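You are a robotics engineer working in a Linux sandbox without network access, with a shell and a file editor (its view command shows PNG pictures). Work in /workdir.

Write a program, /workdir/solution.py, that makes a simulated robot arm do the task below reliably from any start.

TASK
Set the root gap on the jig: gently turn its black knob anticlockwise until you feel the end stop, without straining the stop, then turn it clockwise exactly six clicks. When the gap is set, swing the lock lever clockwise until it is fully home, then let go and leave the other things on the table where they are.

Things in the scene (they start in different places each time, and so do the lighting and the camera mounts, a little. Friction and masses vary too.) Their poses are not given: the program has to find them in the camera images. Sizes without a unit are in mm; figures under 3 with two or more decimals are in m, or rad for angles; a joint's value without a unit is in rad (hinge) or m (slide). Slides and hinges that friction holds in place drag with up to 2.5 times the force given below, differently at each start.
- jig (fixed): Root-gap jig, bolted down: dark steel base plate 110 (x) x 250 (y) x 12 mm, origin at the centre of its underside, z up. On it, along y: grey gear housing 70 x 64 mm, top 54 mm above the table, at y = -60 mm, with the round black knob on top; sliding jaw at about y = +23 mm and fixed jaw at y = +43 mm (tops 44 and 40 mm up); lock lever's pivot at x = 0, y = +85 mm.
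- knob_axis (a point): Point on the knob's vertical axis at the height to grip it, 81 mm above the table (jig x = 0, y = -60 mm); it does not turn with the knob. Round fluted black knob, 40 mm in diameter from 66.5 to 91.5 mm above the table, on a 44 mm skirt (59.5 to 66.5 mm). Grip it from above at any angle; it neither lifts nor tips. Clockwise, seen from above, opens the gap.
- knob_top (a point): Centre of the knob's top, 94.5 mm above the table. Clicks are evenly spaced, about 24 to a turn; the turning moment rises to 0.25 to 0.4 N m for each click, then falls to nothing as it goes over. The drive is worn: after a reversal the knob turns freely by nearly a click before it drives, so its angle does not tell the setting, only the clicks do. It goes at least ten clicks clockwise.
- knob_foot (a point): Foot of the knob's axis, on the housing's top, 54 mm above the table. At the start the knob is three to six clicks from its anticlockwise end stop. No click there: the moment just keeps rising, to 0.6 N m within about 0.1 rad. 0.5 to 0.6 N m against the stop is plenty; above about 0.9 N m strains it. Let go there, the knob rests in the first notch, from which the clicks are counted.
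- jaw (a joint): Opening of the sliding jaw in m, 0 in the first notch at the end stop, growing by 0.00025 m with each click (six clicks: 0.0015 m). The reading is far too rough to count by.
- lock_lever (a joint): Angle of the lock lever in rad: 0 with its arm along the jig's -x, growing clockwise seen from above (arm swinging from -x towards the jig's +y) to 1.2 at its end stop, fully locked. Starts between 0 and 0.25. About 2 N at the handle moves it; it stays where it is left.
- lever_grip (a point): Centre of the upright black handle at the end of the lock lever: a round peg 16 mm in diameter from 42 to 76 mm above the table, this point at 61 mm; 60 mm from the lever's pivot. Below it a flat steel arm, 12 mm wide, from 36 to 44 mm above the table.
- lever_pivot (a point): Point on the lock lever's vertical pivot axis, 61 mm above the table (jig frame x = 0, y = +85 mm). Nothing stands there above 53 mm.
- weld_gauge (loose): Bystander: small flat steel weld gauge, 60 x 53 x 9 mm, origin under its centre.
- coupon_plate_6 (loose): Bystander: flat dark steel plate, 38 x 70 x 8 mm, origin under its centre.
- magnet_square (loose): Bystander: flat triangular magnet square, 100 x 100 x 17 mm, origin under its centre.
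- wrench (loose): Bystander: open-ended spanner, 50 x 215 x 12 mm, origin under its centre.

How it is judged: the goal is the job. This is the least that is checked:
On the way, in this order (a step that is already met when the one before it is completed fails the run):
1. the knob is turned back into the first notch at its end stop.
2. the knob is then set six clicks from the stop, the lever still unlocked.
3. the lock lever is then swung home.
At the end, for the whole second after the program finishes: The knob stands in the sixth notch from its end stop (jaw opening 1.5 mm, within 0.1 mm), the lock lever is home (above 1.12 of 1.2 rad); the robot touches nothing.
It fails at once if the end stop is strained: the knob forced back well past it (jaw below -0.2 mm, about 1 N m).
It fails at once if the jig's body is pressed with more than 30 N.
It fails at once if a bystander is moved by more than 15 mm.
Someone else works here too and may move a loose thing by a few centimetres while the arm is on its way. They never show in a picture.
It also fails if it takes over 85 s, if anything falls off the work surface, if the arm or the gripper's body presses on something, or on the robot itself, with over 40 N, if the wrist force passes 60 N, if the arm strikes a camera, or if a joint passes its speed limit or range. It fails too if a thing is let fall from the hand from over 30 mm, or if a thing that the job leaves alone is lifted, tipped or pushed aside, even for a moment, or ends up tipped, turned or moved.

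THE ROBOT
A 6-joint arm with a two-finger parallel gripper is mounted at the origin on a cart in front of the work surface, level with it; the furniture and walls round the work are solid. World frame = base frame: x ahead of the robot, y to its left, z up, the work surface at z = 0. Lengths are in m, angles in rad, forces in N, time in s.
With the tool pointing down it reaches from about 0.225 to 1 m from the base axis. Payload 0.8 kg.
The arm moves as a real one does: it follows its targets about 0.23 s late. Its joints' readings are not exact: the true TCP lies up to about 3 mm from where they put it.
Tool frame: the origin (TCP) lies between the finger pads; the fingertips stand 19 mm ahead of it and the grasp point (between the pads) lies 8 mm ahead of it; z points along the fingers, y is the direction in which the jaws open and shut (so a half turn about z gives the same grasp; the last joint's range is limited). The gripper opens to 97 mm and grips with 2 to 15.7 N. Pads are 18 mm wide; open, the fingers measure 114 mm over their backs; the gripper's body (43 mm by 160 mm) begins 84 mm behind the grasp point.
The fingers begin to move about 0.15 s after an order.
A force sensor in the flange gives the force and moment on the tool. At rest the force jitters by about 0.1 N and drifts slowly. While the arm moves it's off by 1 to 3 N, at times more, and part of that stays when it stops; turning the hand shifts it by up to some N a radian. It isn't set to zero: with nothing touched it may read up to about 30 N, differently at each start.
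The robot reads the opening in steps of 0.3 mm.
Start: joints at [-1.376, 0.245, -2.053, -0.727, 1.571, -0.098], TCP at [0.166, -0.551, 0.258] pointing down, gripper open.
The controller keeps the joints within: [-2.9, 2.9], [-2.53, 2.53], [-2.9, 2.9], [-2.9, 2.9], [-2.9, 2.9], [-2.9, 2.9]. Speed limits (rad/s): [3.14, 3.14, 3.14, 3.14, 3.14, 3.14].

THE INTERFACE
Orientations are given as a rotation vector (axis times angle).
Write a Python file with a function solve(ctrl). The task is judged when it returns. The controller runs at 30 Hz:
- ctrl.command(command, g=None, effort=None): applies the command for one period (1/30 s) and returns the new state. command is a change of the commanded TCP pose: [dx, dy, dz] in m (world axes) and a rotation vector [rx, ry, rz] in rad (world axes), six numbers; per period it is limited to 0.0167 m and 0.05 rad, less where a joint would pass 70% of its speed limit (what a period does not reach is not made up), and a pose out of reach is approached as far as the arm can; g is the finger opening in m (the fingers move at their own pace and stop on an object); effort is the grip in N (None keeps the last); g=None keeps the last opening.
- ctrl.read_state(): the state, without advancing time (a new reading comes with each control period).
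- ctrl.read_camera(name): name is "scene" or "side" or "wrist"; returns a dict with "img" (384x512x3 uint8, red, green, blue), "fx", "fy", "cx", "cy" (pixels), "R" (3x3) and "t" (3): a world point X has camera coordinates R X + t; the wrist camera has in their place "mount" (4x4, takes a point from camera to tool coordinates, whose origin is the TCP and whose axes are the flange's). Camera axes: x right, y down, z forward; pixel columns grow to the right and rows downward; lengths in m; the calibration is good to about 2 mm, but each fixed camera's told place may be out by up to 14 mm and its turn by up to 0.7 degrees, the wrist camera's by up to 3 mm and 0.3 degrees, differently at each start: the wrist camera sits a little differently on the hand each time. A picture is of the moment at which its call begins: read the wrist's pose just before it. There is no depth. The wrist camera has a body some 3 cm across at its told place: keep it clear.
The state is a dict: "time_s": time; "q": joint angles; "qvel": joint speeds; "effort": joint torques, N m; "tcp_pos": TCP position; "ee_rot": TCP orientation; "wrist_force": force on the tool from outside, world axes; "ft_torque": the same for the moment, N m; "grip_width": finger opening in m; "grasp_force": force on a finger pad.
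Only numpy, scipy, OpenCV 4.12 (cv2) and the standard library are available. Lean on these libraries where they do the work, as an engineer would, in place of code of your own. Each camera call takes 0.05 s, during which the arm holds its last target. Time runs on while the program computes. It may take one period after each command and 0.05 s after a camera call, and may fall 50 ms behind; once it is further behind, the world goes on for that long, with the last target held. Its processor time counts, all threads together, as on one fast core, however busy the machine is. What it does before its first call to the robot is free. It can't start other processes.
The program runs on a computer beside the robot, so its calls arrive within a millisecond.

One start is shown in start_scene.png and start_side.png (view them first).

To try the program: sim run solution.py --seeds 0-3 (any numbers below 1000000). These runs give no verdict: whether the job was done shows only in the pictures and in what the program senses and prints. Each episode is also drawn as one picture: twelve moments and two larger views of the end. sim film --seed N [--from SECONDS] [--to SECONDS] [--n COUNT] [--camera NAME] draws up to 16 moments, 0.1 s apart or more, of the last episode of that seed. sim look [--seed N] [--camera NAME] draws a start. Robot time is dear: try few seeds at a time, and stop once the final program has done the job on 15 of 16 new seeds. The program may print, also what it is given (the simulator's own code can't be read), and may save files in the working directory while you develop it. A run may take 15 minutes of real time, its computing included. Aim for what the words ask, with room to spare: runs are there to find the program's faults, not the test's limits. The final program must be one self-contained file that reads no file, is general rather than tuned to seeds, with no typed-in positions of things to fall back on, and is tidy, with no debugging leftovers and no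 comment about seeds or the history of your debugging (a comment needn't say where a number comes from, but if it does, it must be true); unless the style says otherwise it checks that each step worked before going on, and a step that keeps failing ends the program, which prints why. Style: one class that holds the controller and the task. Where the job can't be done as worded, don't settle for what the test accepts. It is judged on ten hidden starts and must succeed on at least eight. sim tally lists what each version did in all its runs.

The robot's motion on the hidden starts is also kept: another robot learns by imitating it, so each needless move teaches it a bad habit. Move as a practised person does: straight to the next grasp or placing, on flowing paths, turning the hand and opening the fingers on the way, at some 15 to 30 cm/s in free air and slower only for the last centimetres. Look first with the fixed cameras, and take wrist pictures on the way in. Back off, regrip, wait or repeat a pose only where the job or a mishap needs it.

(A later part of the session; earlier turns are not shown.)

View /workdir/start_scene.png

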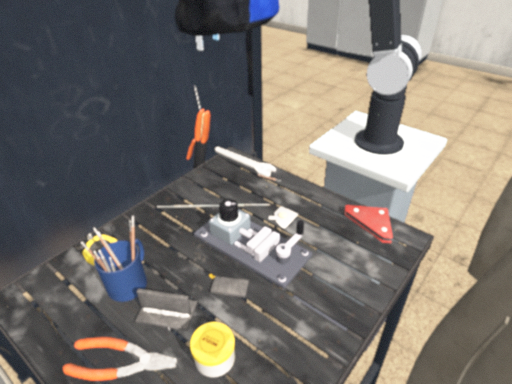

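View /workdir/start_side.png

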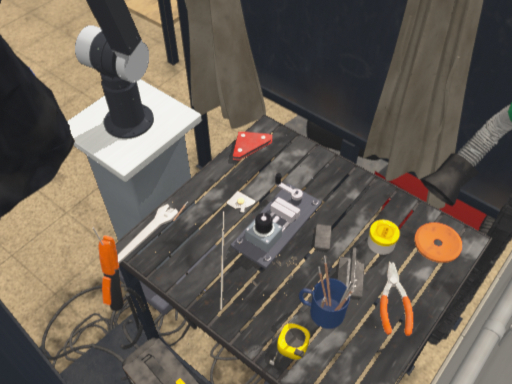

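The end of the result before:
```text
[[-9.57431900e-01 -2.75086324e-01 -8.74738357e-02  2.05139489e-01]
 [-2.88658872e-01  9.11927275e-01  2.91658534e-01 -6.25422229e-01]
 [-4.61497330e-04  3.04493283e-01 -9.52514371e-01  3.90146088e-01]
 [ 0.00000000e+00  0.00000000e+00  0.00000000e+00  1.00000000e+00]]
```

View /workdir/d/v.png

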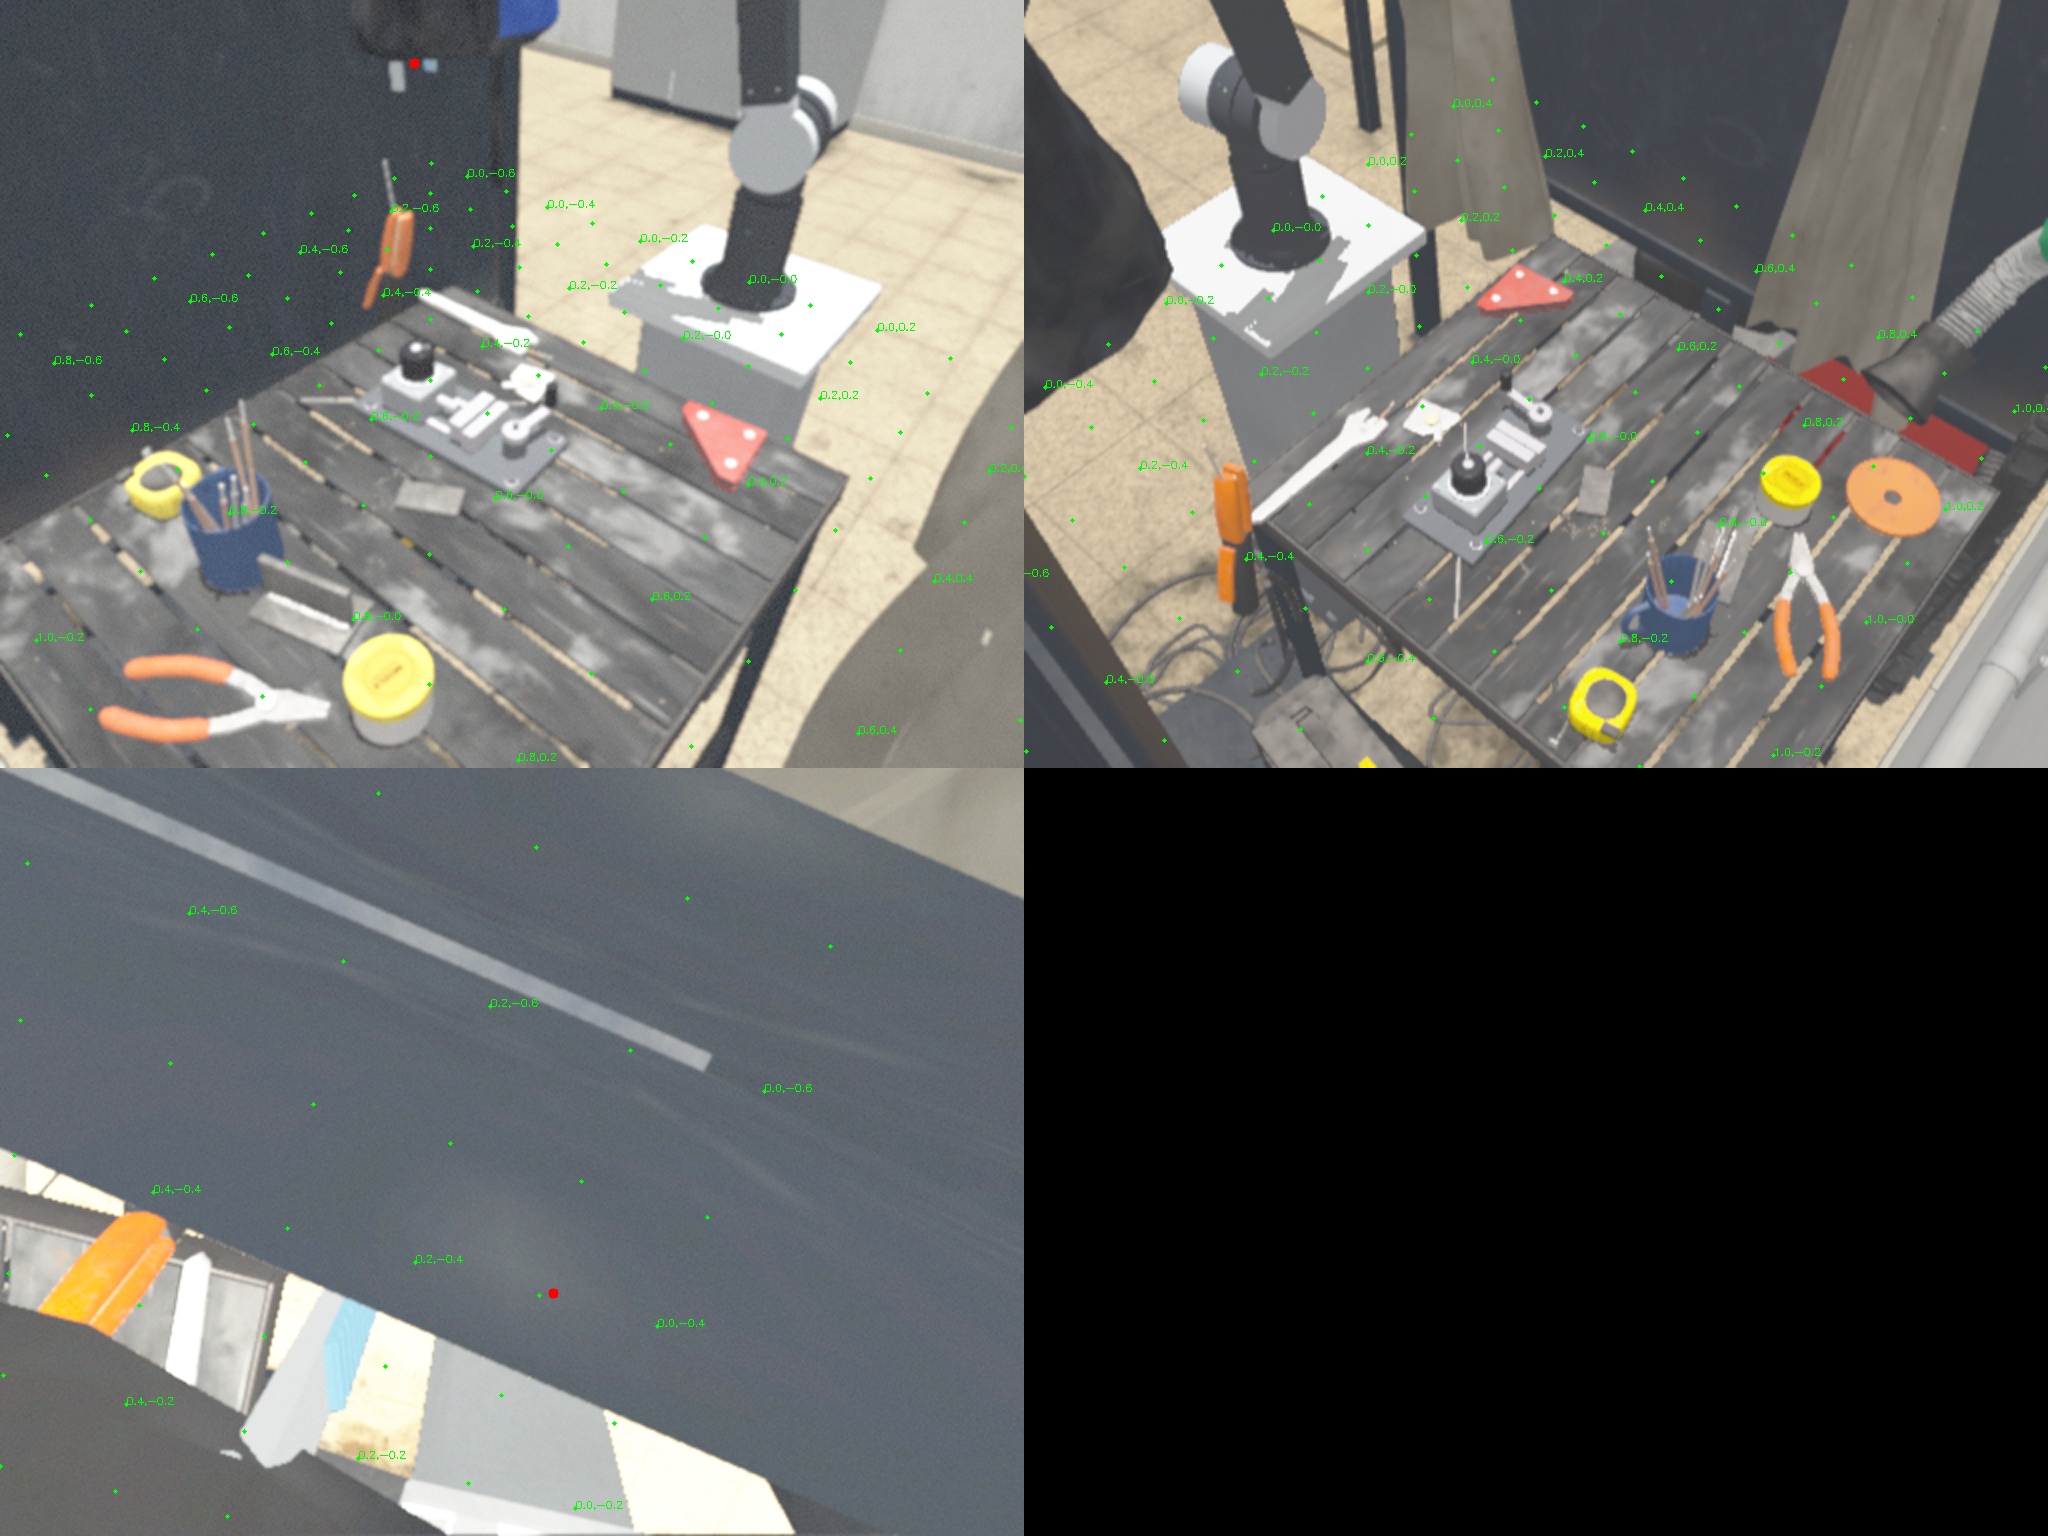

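```bash
cd /workdir; cat > tri.py <<'E'
import pickle,cv2,numpy as np
from scipy.spatial.transform import Rotation as Ro
np.set_printoptions(precision=3,suppress=True)
d=pickle.load(open(f'd/start0.pkl','rb'))
s=d['s'];T=np.eye(4);T[:3,:3]=Ro.from_rotvec(s['ee_rot']).as_matrix();T[:3,3]=s['tcp_pos']
C=np.linalg.inv(T@d['wrist']['mount']);d['wrist']['R']=C[:3,:3];d['wrist']['t']=C[:3,3]
def ray(n,u,v):
    c=d[n];r=c['R'].T@np.array([(u/2-c['cx'])/c['fx'],(v/2-c['cy'])/c['fy'],1]);return -c['R'].T@c['t'],r/np.linalg.norm(r)
def tri(*a):
    A=0;b=0
    for x in a:
        o,r=ray(*x);M=np.eye(3)-np.outer(r,r);A=A+M;b=b+M@o
    return np.linalg.solve(A,b)
print(tri(('scene',385,160),('side',186,450)))
print(tri(('scene',400,210),('side',205,470)))
for n,u,v in [('scene',355,30),('scene',430,55),('scene',498,50),('side',148,270),('side',110,330),('side',0,410),('side',100,170),('side',0,40)]:
    o,r=ray(n,u,v);print(n,u,v,[ (o+r*(y-o[1])/r[1]) for y in (-.3,-.4,-.5,-.6)])
for n,u,v in [('wrist',0,535),('wrist',230,690),('wrist',420,768)]:
    o,r=ray(n,u,v);print(n,u,v,[ (o+r*(y-o[1])/r[1]) for y in (-.3,-.4,-.5,-.6)])
print(tri(('scene',416,345),('side',444,463)),tri(('scene',515,428),('side',516,411)))
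E
python3 tri.py; for s in 4 5 6 7; do sim look --seed $s; done; sim look --seed 0 --camera foo
```

```text
[ 0.386 -0.389  0.206]
[ 0.378 -0.373  0.138]
scene 355 30 [array([ 0.479, -0.3  ,  0.404]), array([ 0.398, -0.4  ,  0.373]), array([ 0.317, -0.5  ,  0.342]), array([ 0.237, -0.6  ,  0.31 ])]
scene 430 55 [array([ 0.372, -0.3  ,  0.358]), array([ 0.276, -0.4  ,  0.32 ]), array([ 0.179, -0.5  ,  0.281]), array([ 0.083, -0.6  ,  0.243])]
scene 498 50 [array([ 0.251, -0.3  ,  0.339]), array([ 0.137, -0.4  ,  0.299]), array([ 0.023, -0.5  ,  0.258]), array([-0.092, -0.6  ,  0.217])]
side 148 270 [array([ 0.256, -0.3  ,  0.309]), array([ 0.463, -0.4  ,  0.518]), array([ 0.669, -0.5  ,  0.727]), array([ 0.876, -0.6  ,  0.936])]
side 110 330 [array([ 0.102, -0.3  ,  0.103]), array([ 0.349, -0.4  ,  0.366]), array([ 0.595, -0.5  ,  0.628]), array([ 0.842, -0.6  ,  0.891])]
side 0 410 [array([-0.585, -0.3  , -0.637]), array([-0.16 , -0.4  , -0.182]), array([ 0.265, -0.5  ,  0.273]), array([ 0.691, -0.6  ,  0.728])]
side 100 170 [array([ 0.229, -0.3  ,  0.427]), array([ 0.443, -0.4  ,  0.605]), array([ 0.656, -0.5  ,  0.784]), array([ 0.87 , -0.6  ,  0.962])]
side 0 40 [array([ 0.123, -0.3  ,  0.524]), array([ 0.364, -0.4  ,  0.677]), array([ 0.605, -0.5  ,  0.83 ]), array([ 0.846, -0.6  ,  0.983])]
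wrist 0 535 [array([ 0.48 , -0.3  ,  0.032]), array([ 0.396, -0.4  ,  0.142]), array([ 0.311, -0.5  ,  0.252]), array([ 0.227, -0.6  ,  0.362])]
wrist 230 690 [array([ 0.278, -0.3  ,  0.113]), array([ 0.256, -0.4  ,  0.198]), array([ 0.233, -0.5  ,  0.283]), array([ 0.211, -0.6  ,  0.368])]
wrist 420 768 [array([ 0.153, -0.3  ,  0.135]), array([ 0.169, -0.4  ,  0.214]), array([ 0.185, -0.5  ,  0.292]), array([ 0.201, -0.6  ,  0.37 ])]
[ 0.547 -0.173  0.092] [ 0.538 -0.028  0.041]
picture: /workdir/pics/look_2.png
picture: /workdir/pics/look_3.png
picture: /workdir/pics/look_4.png
picture: /workdir/pics/look_5.png
refused: cameras: scene, side, wrist
```

```bash
cd /workdir; cat > probe.py <<'E'
import numpy as np, cv2, pickle, time, os, glob
from scipy.spatial.transform import Rotation as Ro
from scipy.interpolate import BPoly
def solve(ctrl):
    s=ctrl.read_state(); log=[]; pics=[]
    R0=Ro.from_rotvec(s['ee_rot']).as_matrix()
    cur=np.r_[s['tcp_pos'],np.arctan2(R0[1,0],R0[0,0])]
    def step(p,g=None,e=None,tag=''):
        nonlocal cur
        d=p-cur; cur=p.copy()
        s=ctrl.command([*d[:3],0,0,d[3]],g,e); log.append(dict(s,cmd=cur.copy(),tag=tag))
    def pic(n='wrist'):
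        s=ctrl.read_state(); pics.append((n,s,ctrl.read_camera(n)))
    def go(pts,T,every=0,tag=''):
        b=BPoly(np.array([cur]+pts)[:,None,:],[0,1]); n=int(T*30)
        for i in range(1,n+1):
            u=i/n; step(b(u*u*(3-2*u)),tag=tag)
            if every and i%every==0: pic()
    pic('scene');pic('side')
    go([[0.1,-0.25,0.25,-1.2],[0.3,-0.17,0.25,-.7],[0.547,-0.173,0.22,-0.4]],3.2,12)
    go([cur],0.6);pic();pic('scene');pic('side')
    go([[0.547,-0.173,0.14,-0.4]],1.0,15);go([cur],0.6,tag='rest');pic()
    go([[0.547,-0.173,0.14,1.6]],4,tag='ccw');go([cur],0.6,tag='rest');pic()
    go([[0.547,-0.173,0.14,-0.4]],4,tag='cw');go([cur],0.6,tag='rest')
    go([[0.48,-0.02,0.15,0]],1.2,12);go([cur],0.6,tag='rest');pic()
    pickle.dump((log,pics),open('d/ex0.pkl','wb'))
E
sim run probe.py --seeds 0; cat > v.py <<'E'
import pickle,cv2,numpy as np
log,pics=pickle.load(open('d/ex0.pkl','rb'))
im=[c['img'] for n,s,c in pics[2:]]
while len(im)%4: im.append(im[0]*0)
cv2.imwrite('d/v.png',np.vstack([np.hstack(im[i:i+4]) for i in range(0,len(im),4)])[...,::-1])
E
python3 v.py; python3 -c "import matplotlib; print(1)"
```

View /workdir/d/v.png

```text
seed 0: ran (18.75 s)
  peaks (forces smoothed over 0.04 s; joint_speed as a share of its limit): {'wrist_N': 0.5, 'joint_speed': 0.24}
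seed 0 drawn, picture: /workdir/pics/film_5_0.png
1 run
Traceback (most recent call last):
  File "<string>", line 1, in <module>
    import matplotlib; print(1)
    ^^^^^^^^^^^^^^^^^
ModuleNotFoundError: No module named 'matplotlib'
```

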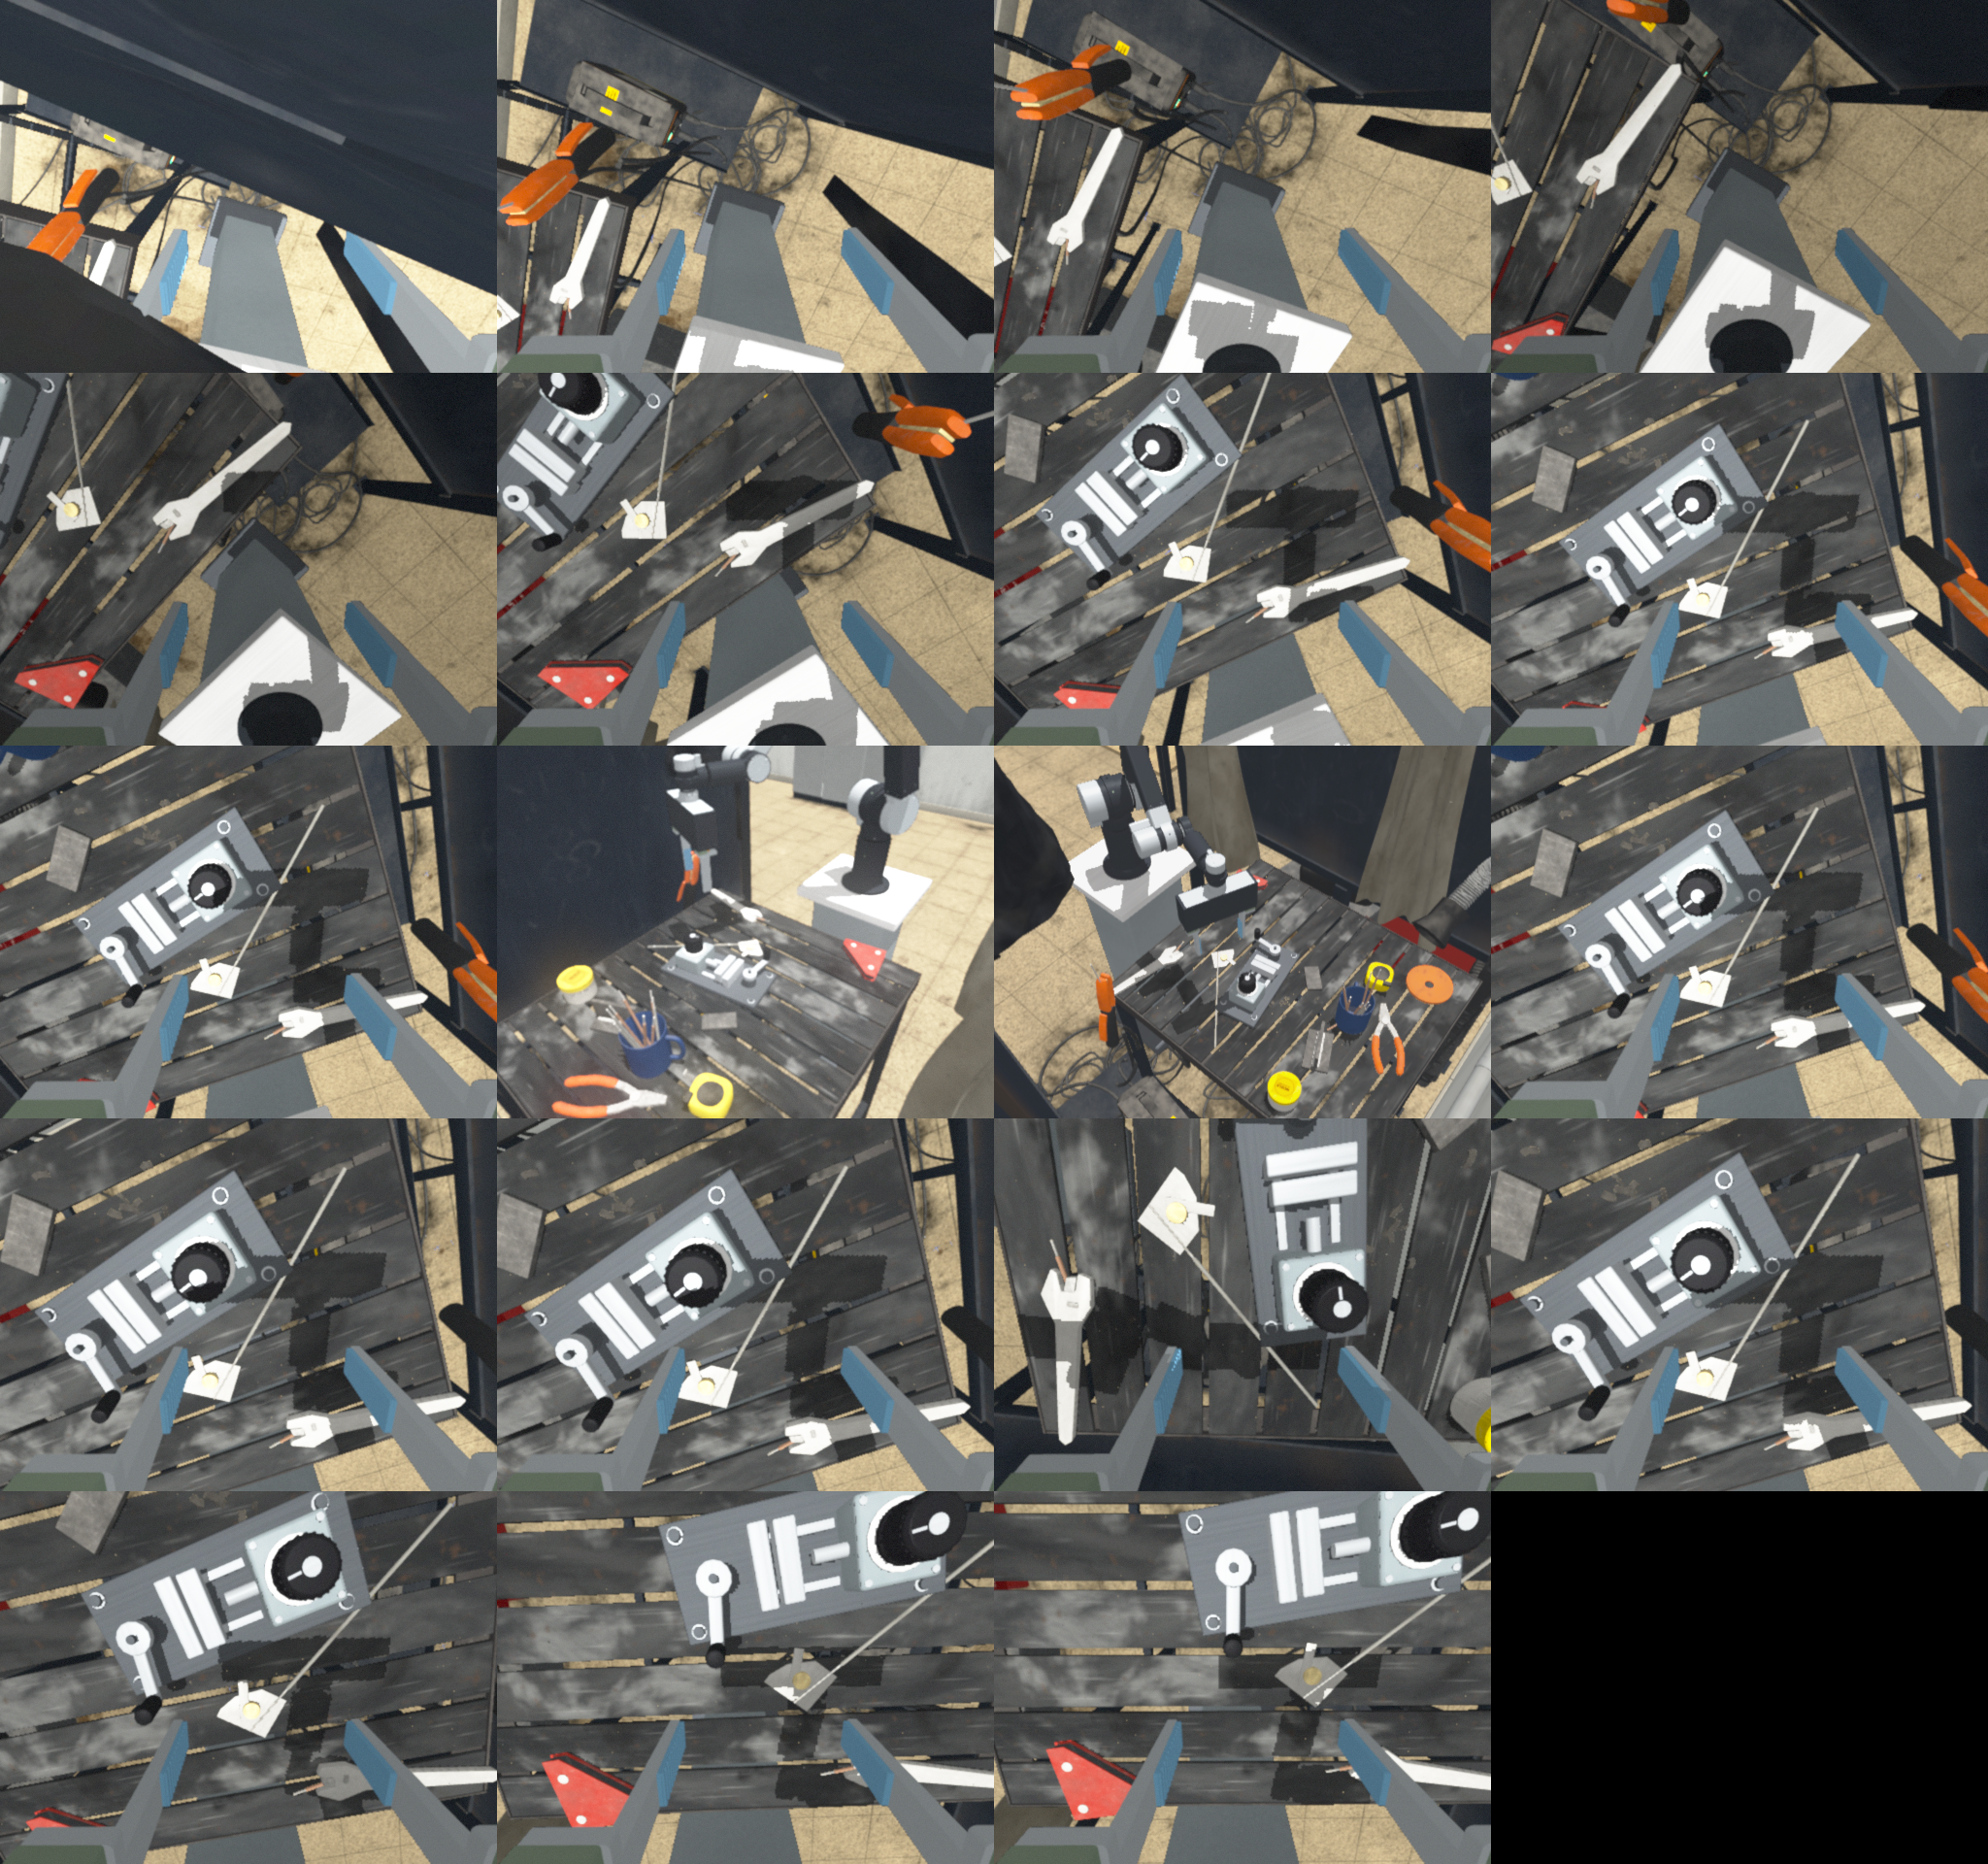

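```bash
cd /workdir; cat > u.py <<'E'
import pickle,cv2,numpy as np
from scipy.spatial.transform import Rotation as Ro
np.set_printoptions(precision=4,suppress=True,linewidth=170)
def cam(s,c):
    c=dict(c)
    if 'mount' in c:
        T=np.eye(4);T[:3,:3]=Ro.from_rotvec(s['ee_rot']).as_matrix();T[:3,3]=s['tcp_pos']
        C=np.linalg.inv(T@c['mount']);c['R']=C[:3,:3];c['t']=C[:3,3]
    return c
def ray(c,u,v):
    r=c['R'].T@np.array([(u-c['cx'])/c['fx'],(v-c['cy'])/c['fy'],1]);return -c['R'].T@c['t'],r/np.linalg.norm(r)
def tri(*a):
    A=0;b=0
    for x in a:
        o,r=ray(*x);M=np.eye(3)-np.outer(r,r);A=A+M;b=b+M@o
    return np.linalg.solve(A,b)
def plot(series,W=1600,H=260):
    out=[]
    for name,x,ys in series:
        im=np.full((H,W,3),255,np.uint8); ys=np.asarray(ys).reshape(len(x),-1); x=np.asarray(x)
        lo,hi=ys.min(),ys.max()+1e-9
        X=lambda v:60+(v-x.min())/(np.ptp(x)+1e-9)*(W-70); Y=lambda v:H-20-(v-lo)/(hi-lo)*(H-35)
        for v in np.linspace(lo,hi,6): cv2.line(im,(60,int(Y(v))),(W,int(Y(v))),(225,)*3); cv2.putText(im,'%.3f'%v,(0,int(Y(v))),0,.4,(0,0,0))
        for v in np.linspace(x.min(),x.max(),17): cv2.line(im,(int(X(v)),0),(int(X(v)),H-15),(225,)*3); cv2.putText(im,'%.2f'%v,(int(X(v))-15,H-3),0,.4,(0,0,0))
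        for k in range(ys.shape[1]): cv2.polylines(im,[np.c_[X(x),Y(ys[:,k])].astype(np.int32)],False,[(0,0,220),(0,150,0),(220,0,0),(0,0,0)][k%4],1,cv2.LINE_AA)
        cv2.putText(im,name,(70,14),0,.5,(0,0,0)); out.append(im)
    return np.vstack(out)
E
cat > v.py <<'E'
from u import *
log,pics=pickle.load(open('d/ex0.pkl','rb'))
P=pics[2:]
a=cv2.resize(P[13][2]['img'][30:330,10:330],None,fx=3,fy=3,interpolation=cv2.INTER_CUBIC)
b=cv2.resize(P[16][2]['img'][0:300,70:390],None,fx=3,fy=3,interpolation=cv2.INTER_CUBIC)
cv2.imwrite('d/v.png',np.hstack([a,b])[...,::-1])
g=lambda k:np.array([l[k] for l in log])
t=g('time_s')
yaw=np.array([np.arctan2(*Ro.from_rotvec(r).as_matrix()[[1,0],0]) for r in g('ee_rot')])
tilt=np.array([Ro.from_rotvec(r).as_matrix()[:2,2] for r in g('ee_rot')])
cv2.imwrite('d/p.png',plot([('F',t,g('wrist_force')-g('wrist_force')[0]),('M',t,g('ft_torque')-g('ft_torque')[0]),('Mz, eff6',t,np.c_[g('ft_torque')[:,2]-g('ft_torque')[0,2],g('effort')[:,5]]),('yaw',t,np.c_[yaw,g('cmd')[:,3]]),('err',t,np.clip(g('tcp_pos')-g('cmd')[:,:3],-.005,.005)),('tilt',t,tilt)]))
E
python3 v.py
```

View /workdir/d/v.png

View /workdir/d/p.png

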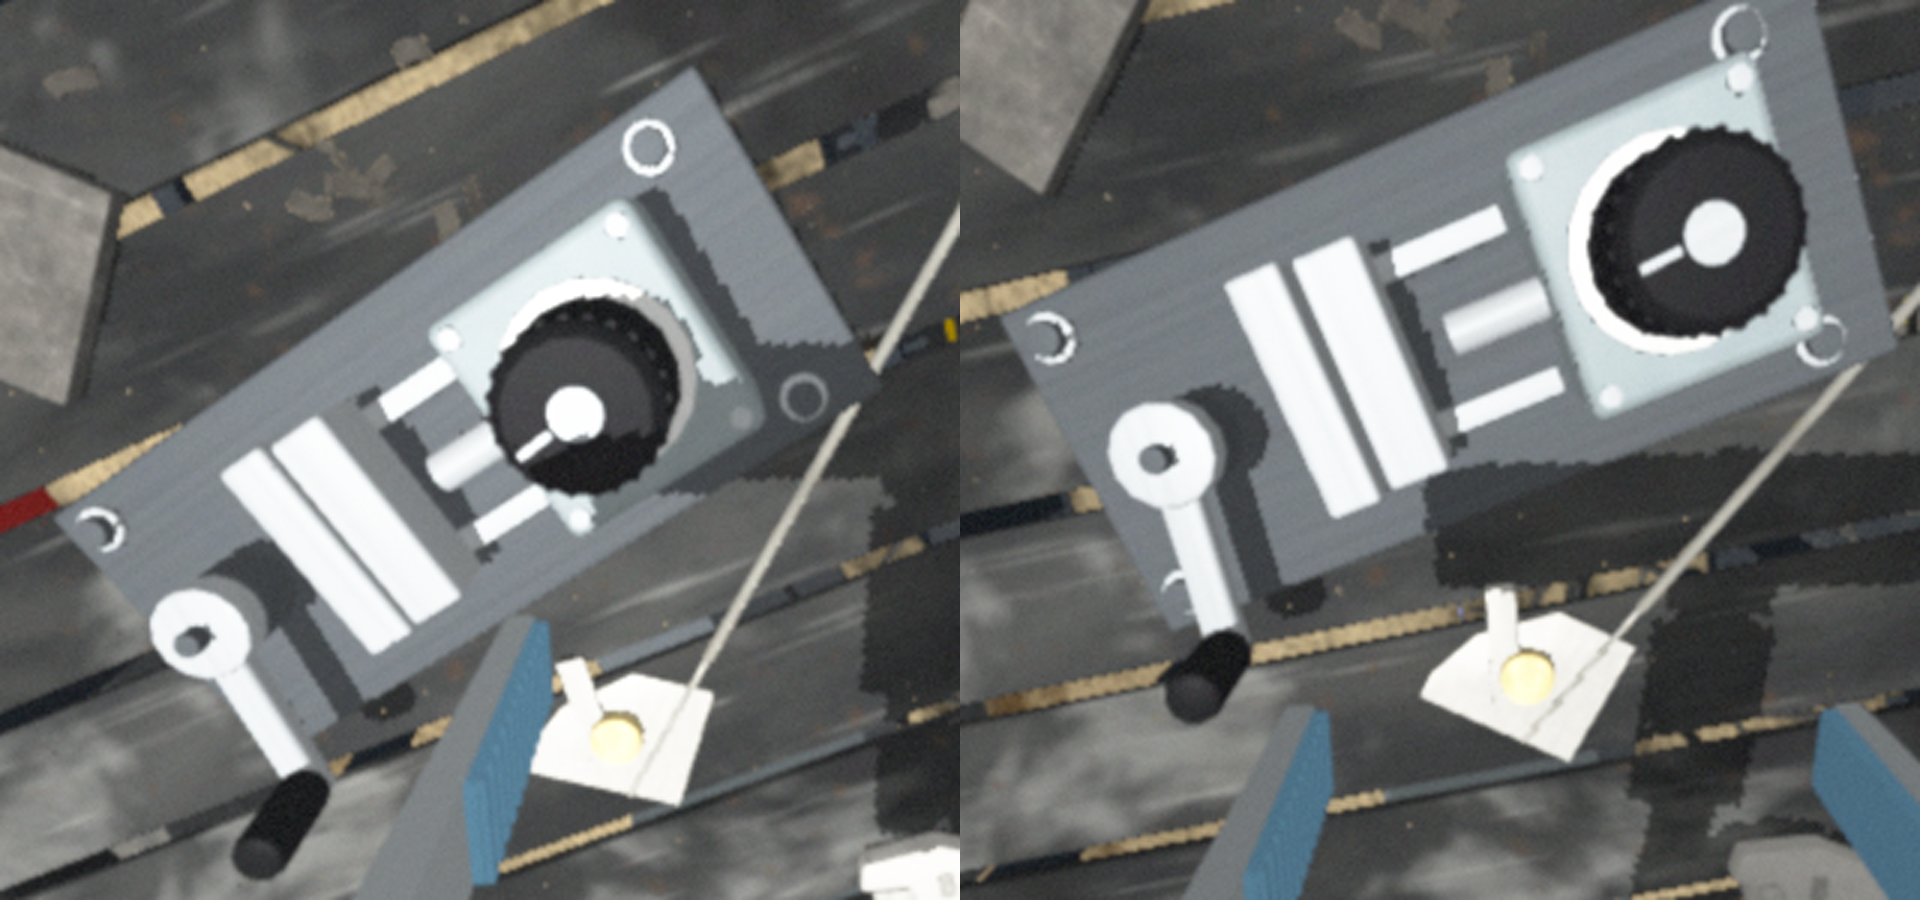

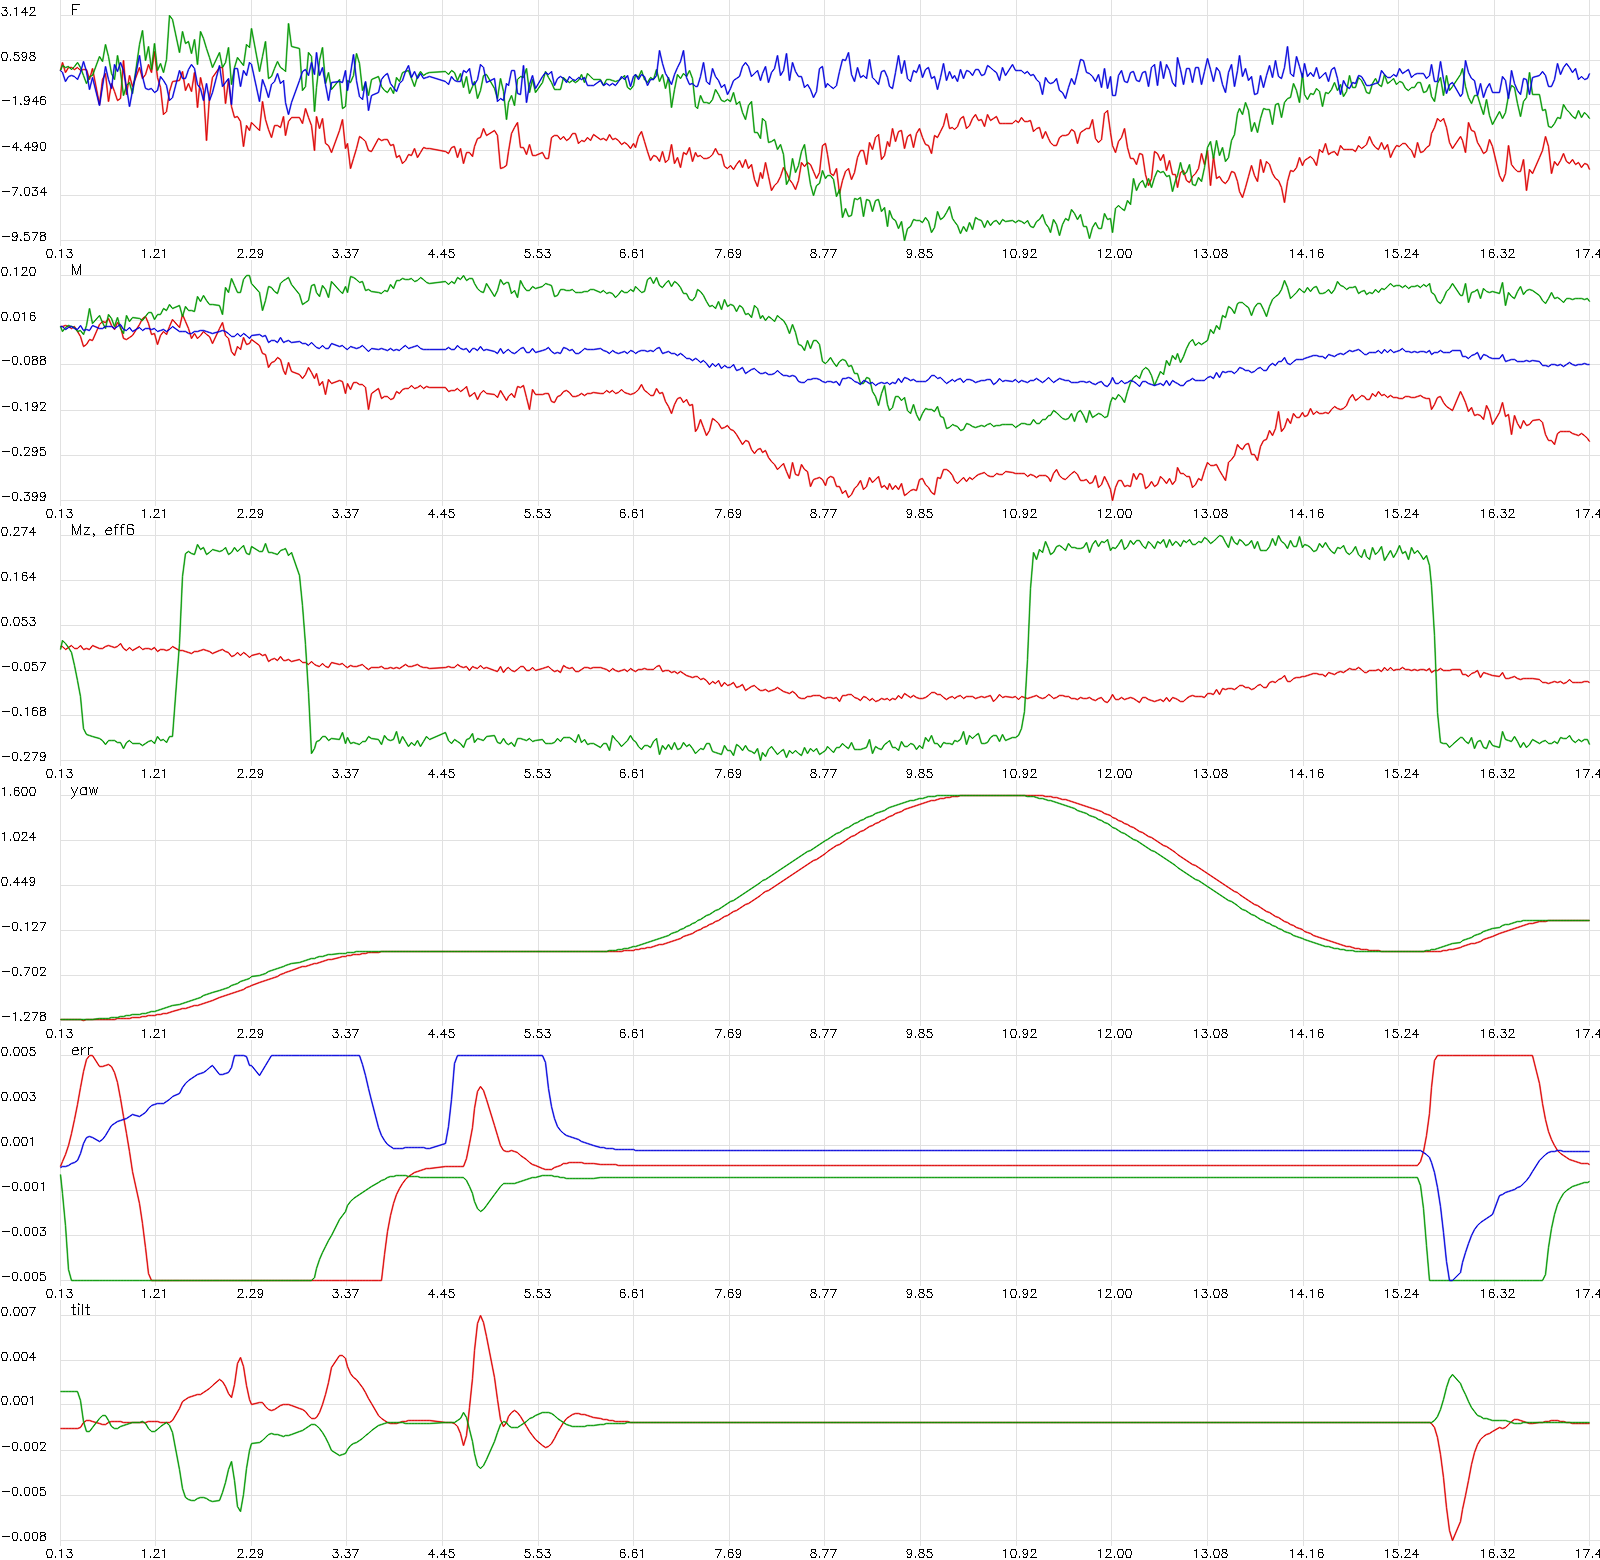

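```bash
cd /workdir; cat > v.py <<'E'
from u import *
log,pics=pickle.load(open('d/ex0.pkl','rb'))
P=[cam(s,c) for n,s,c in pics[2:]]
A=lambda u,v:(P[13],(u+.5)/3-.5+10,(v+.5)/3-.5+30)
B=lambda u,v:(P[16],(u-960+.5)/3-.5+70,(v+.5)/3-.5)
def at(x,z):
    o,r=ray(*x);return o+r*(z-o[2])/r[2]
k=tri(A(575,413),B(1715,232));print('cap',k,at(A(575,413),.0945),at(B(1715,232),.0945))
print('hub',tri(A(200,633),B(1162,455)));print('pin',tri(A(190,642),B(1156,459)), 'peg',tri(A(257,857),B(1193,697)))
k=at(A(575,413),.0945);h=at(A(190,642),.053);print(h,np.linalg.norm((h-k)[:2]))
ey=(h-k)[:2]/np.linalg.norm((h-k)[:2]);ex=np.array([ey[1],-ey[0]]);o=k[:2]+.06*ey
out=[]
for c,z in [(P[13],.044),(P[13],.054),(P[13],.0945),(P[18],.044),(P[18],.048)]:
    xs,ys=np.meshgrid(np.arange(-80,60,1/3)*1e-3,np.arange(130,-130,-1/3)*1e-3)
    X=np.dstack([o+xs[...,None]*ex+ys[...,None]*ey,xs*0+z]);p=X@c['R'].T+c['t']
    im=cv2.remap(c['img'],(c['fx']*p[...,0]/p[...,2]+c['cx']).astype('f4'),(c['fy']*p[...,1]/p[...,2]+c['cy']).astype('f4'),cv2.INTER_CUBIC)
    for x in range(-80,60,10):
        for y in range(-130,131,10): cv2.circle(im,((x+80)*3,(130-y)*3),2 if x==0 or y%50==0 else 1,(255,0,0),-1)
    out.append(im)
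cv2.imwrite('d/v.png',np.hstack(out)[...,::-1])
E
python3 v.py
```

View /workdir/d/v.png

```text
cap [ 0.6033 -0.148   0.0954] [ 0.6031 -0.1478  0.0945] [ 0.6035 -0.1482  0.0945]
hub [ 0.5792 -0.005   0.0472]
pin [ 0.579  -0.0055  0.053 ] peg [ 0.5195 -0.0048  0.0766]
[ 0.5791 -0.0055  0.053 ] 0.14433187536764944
```

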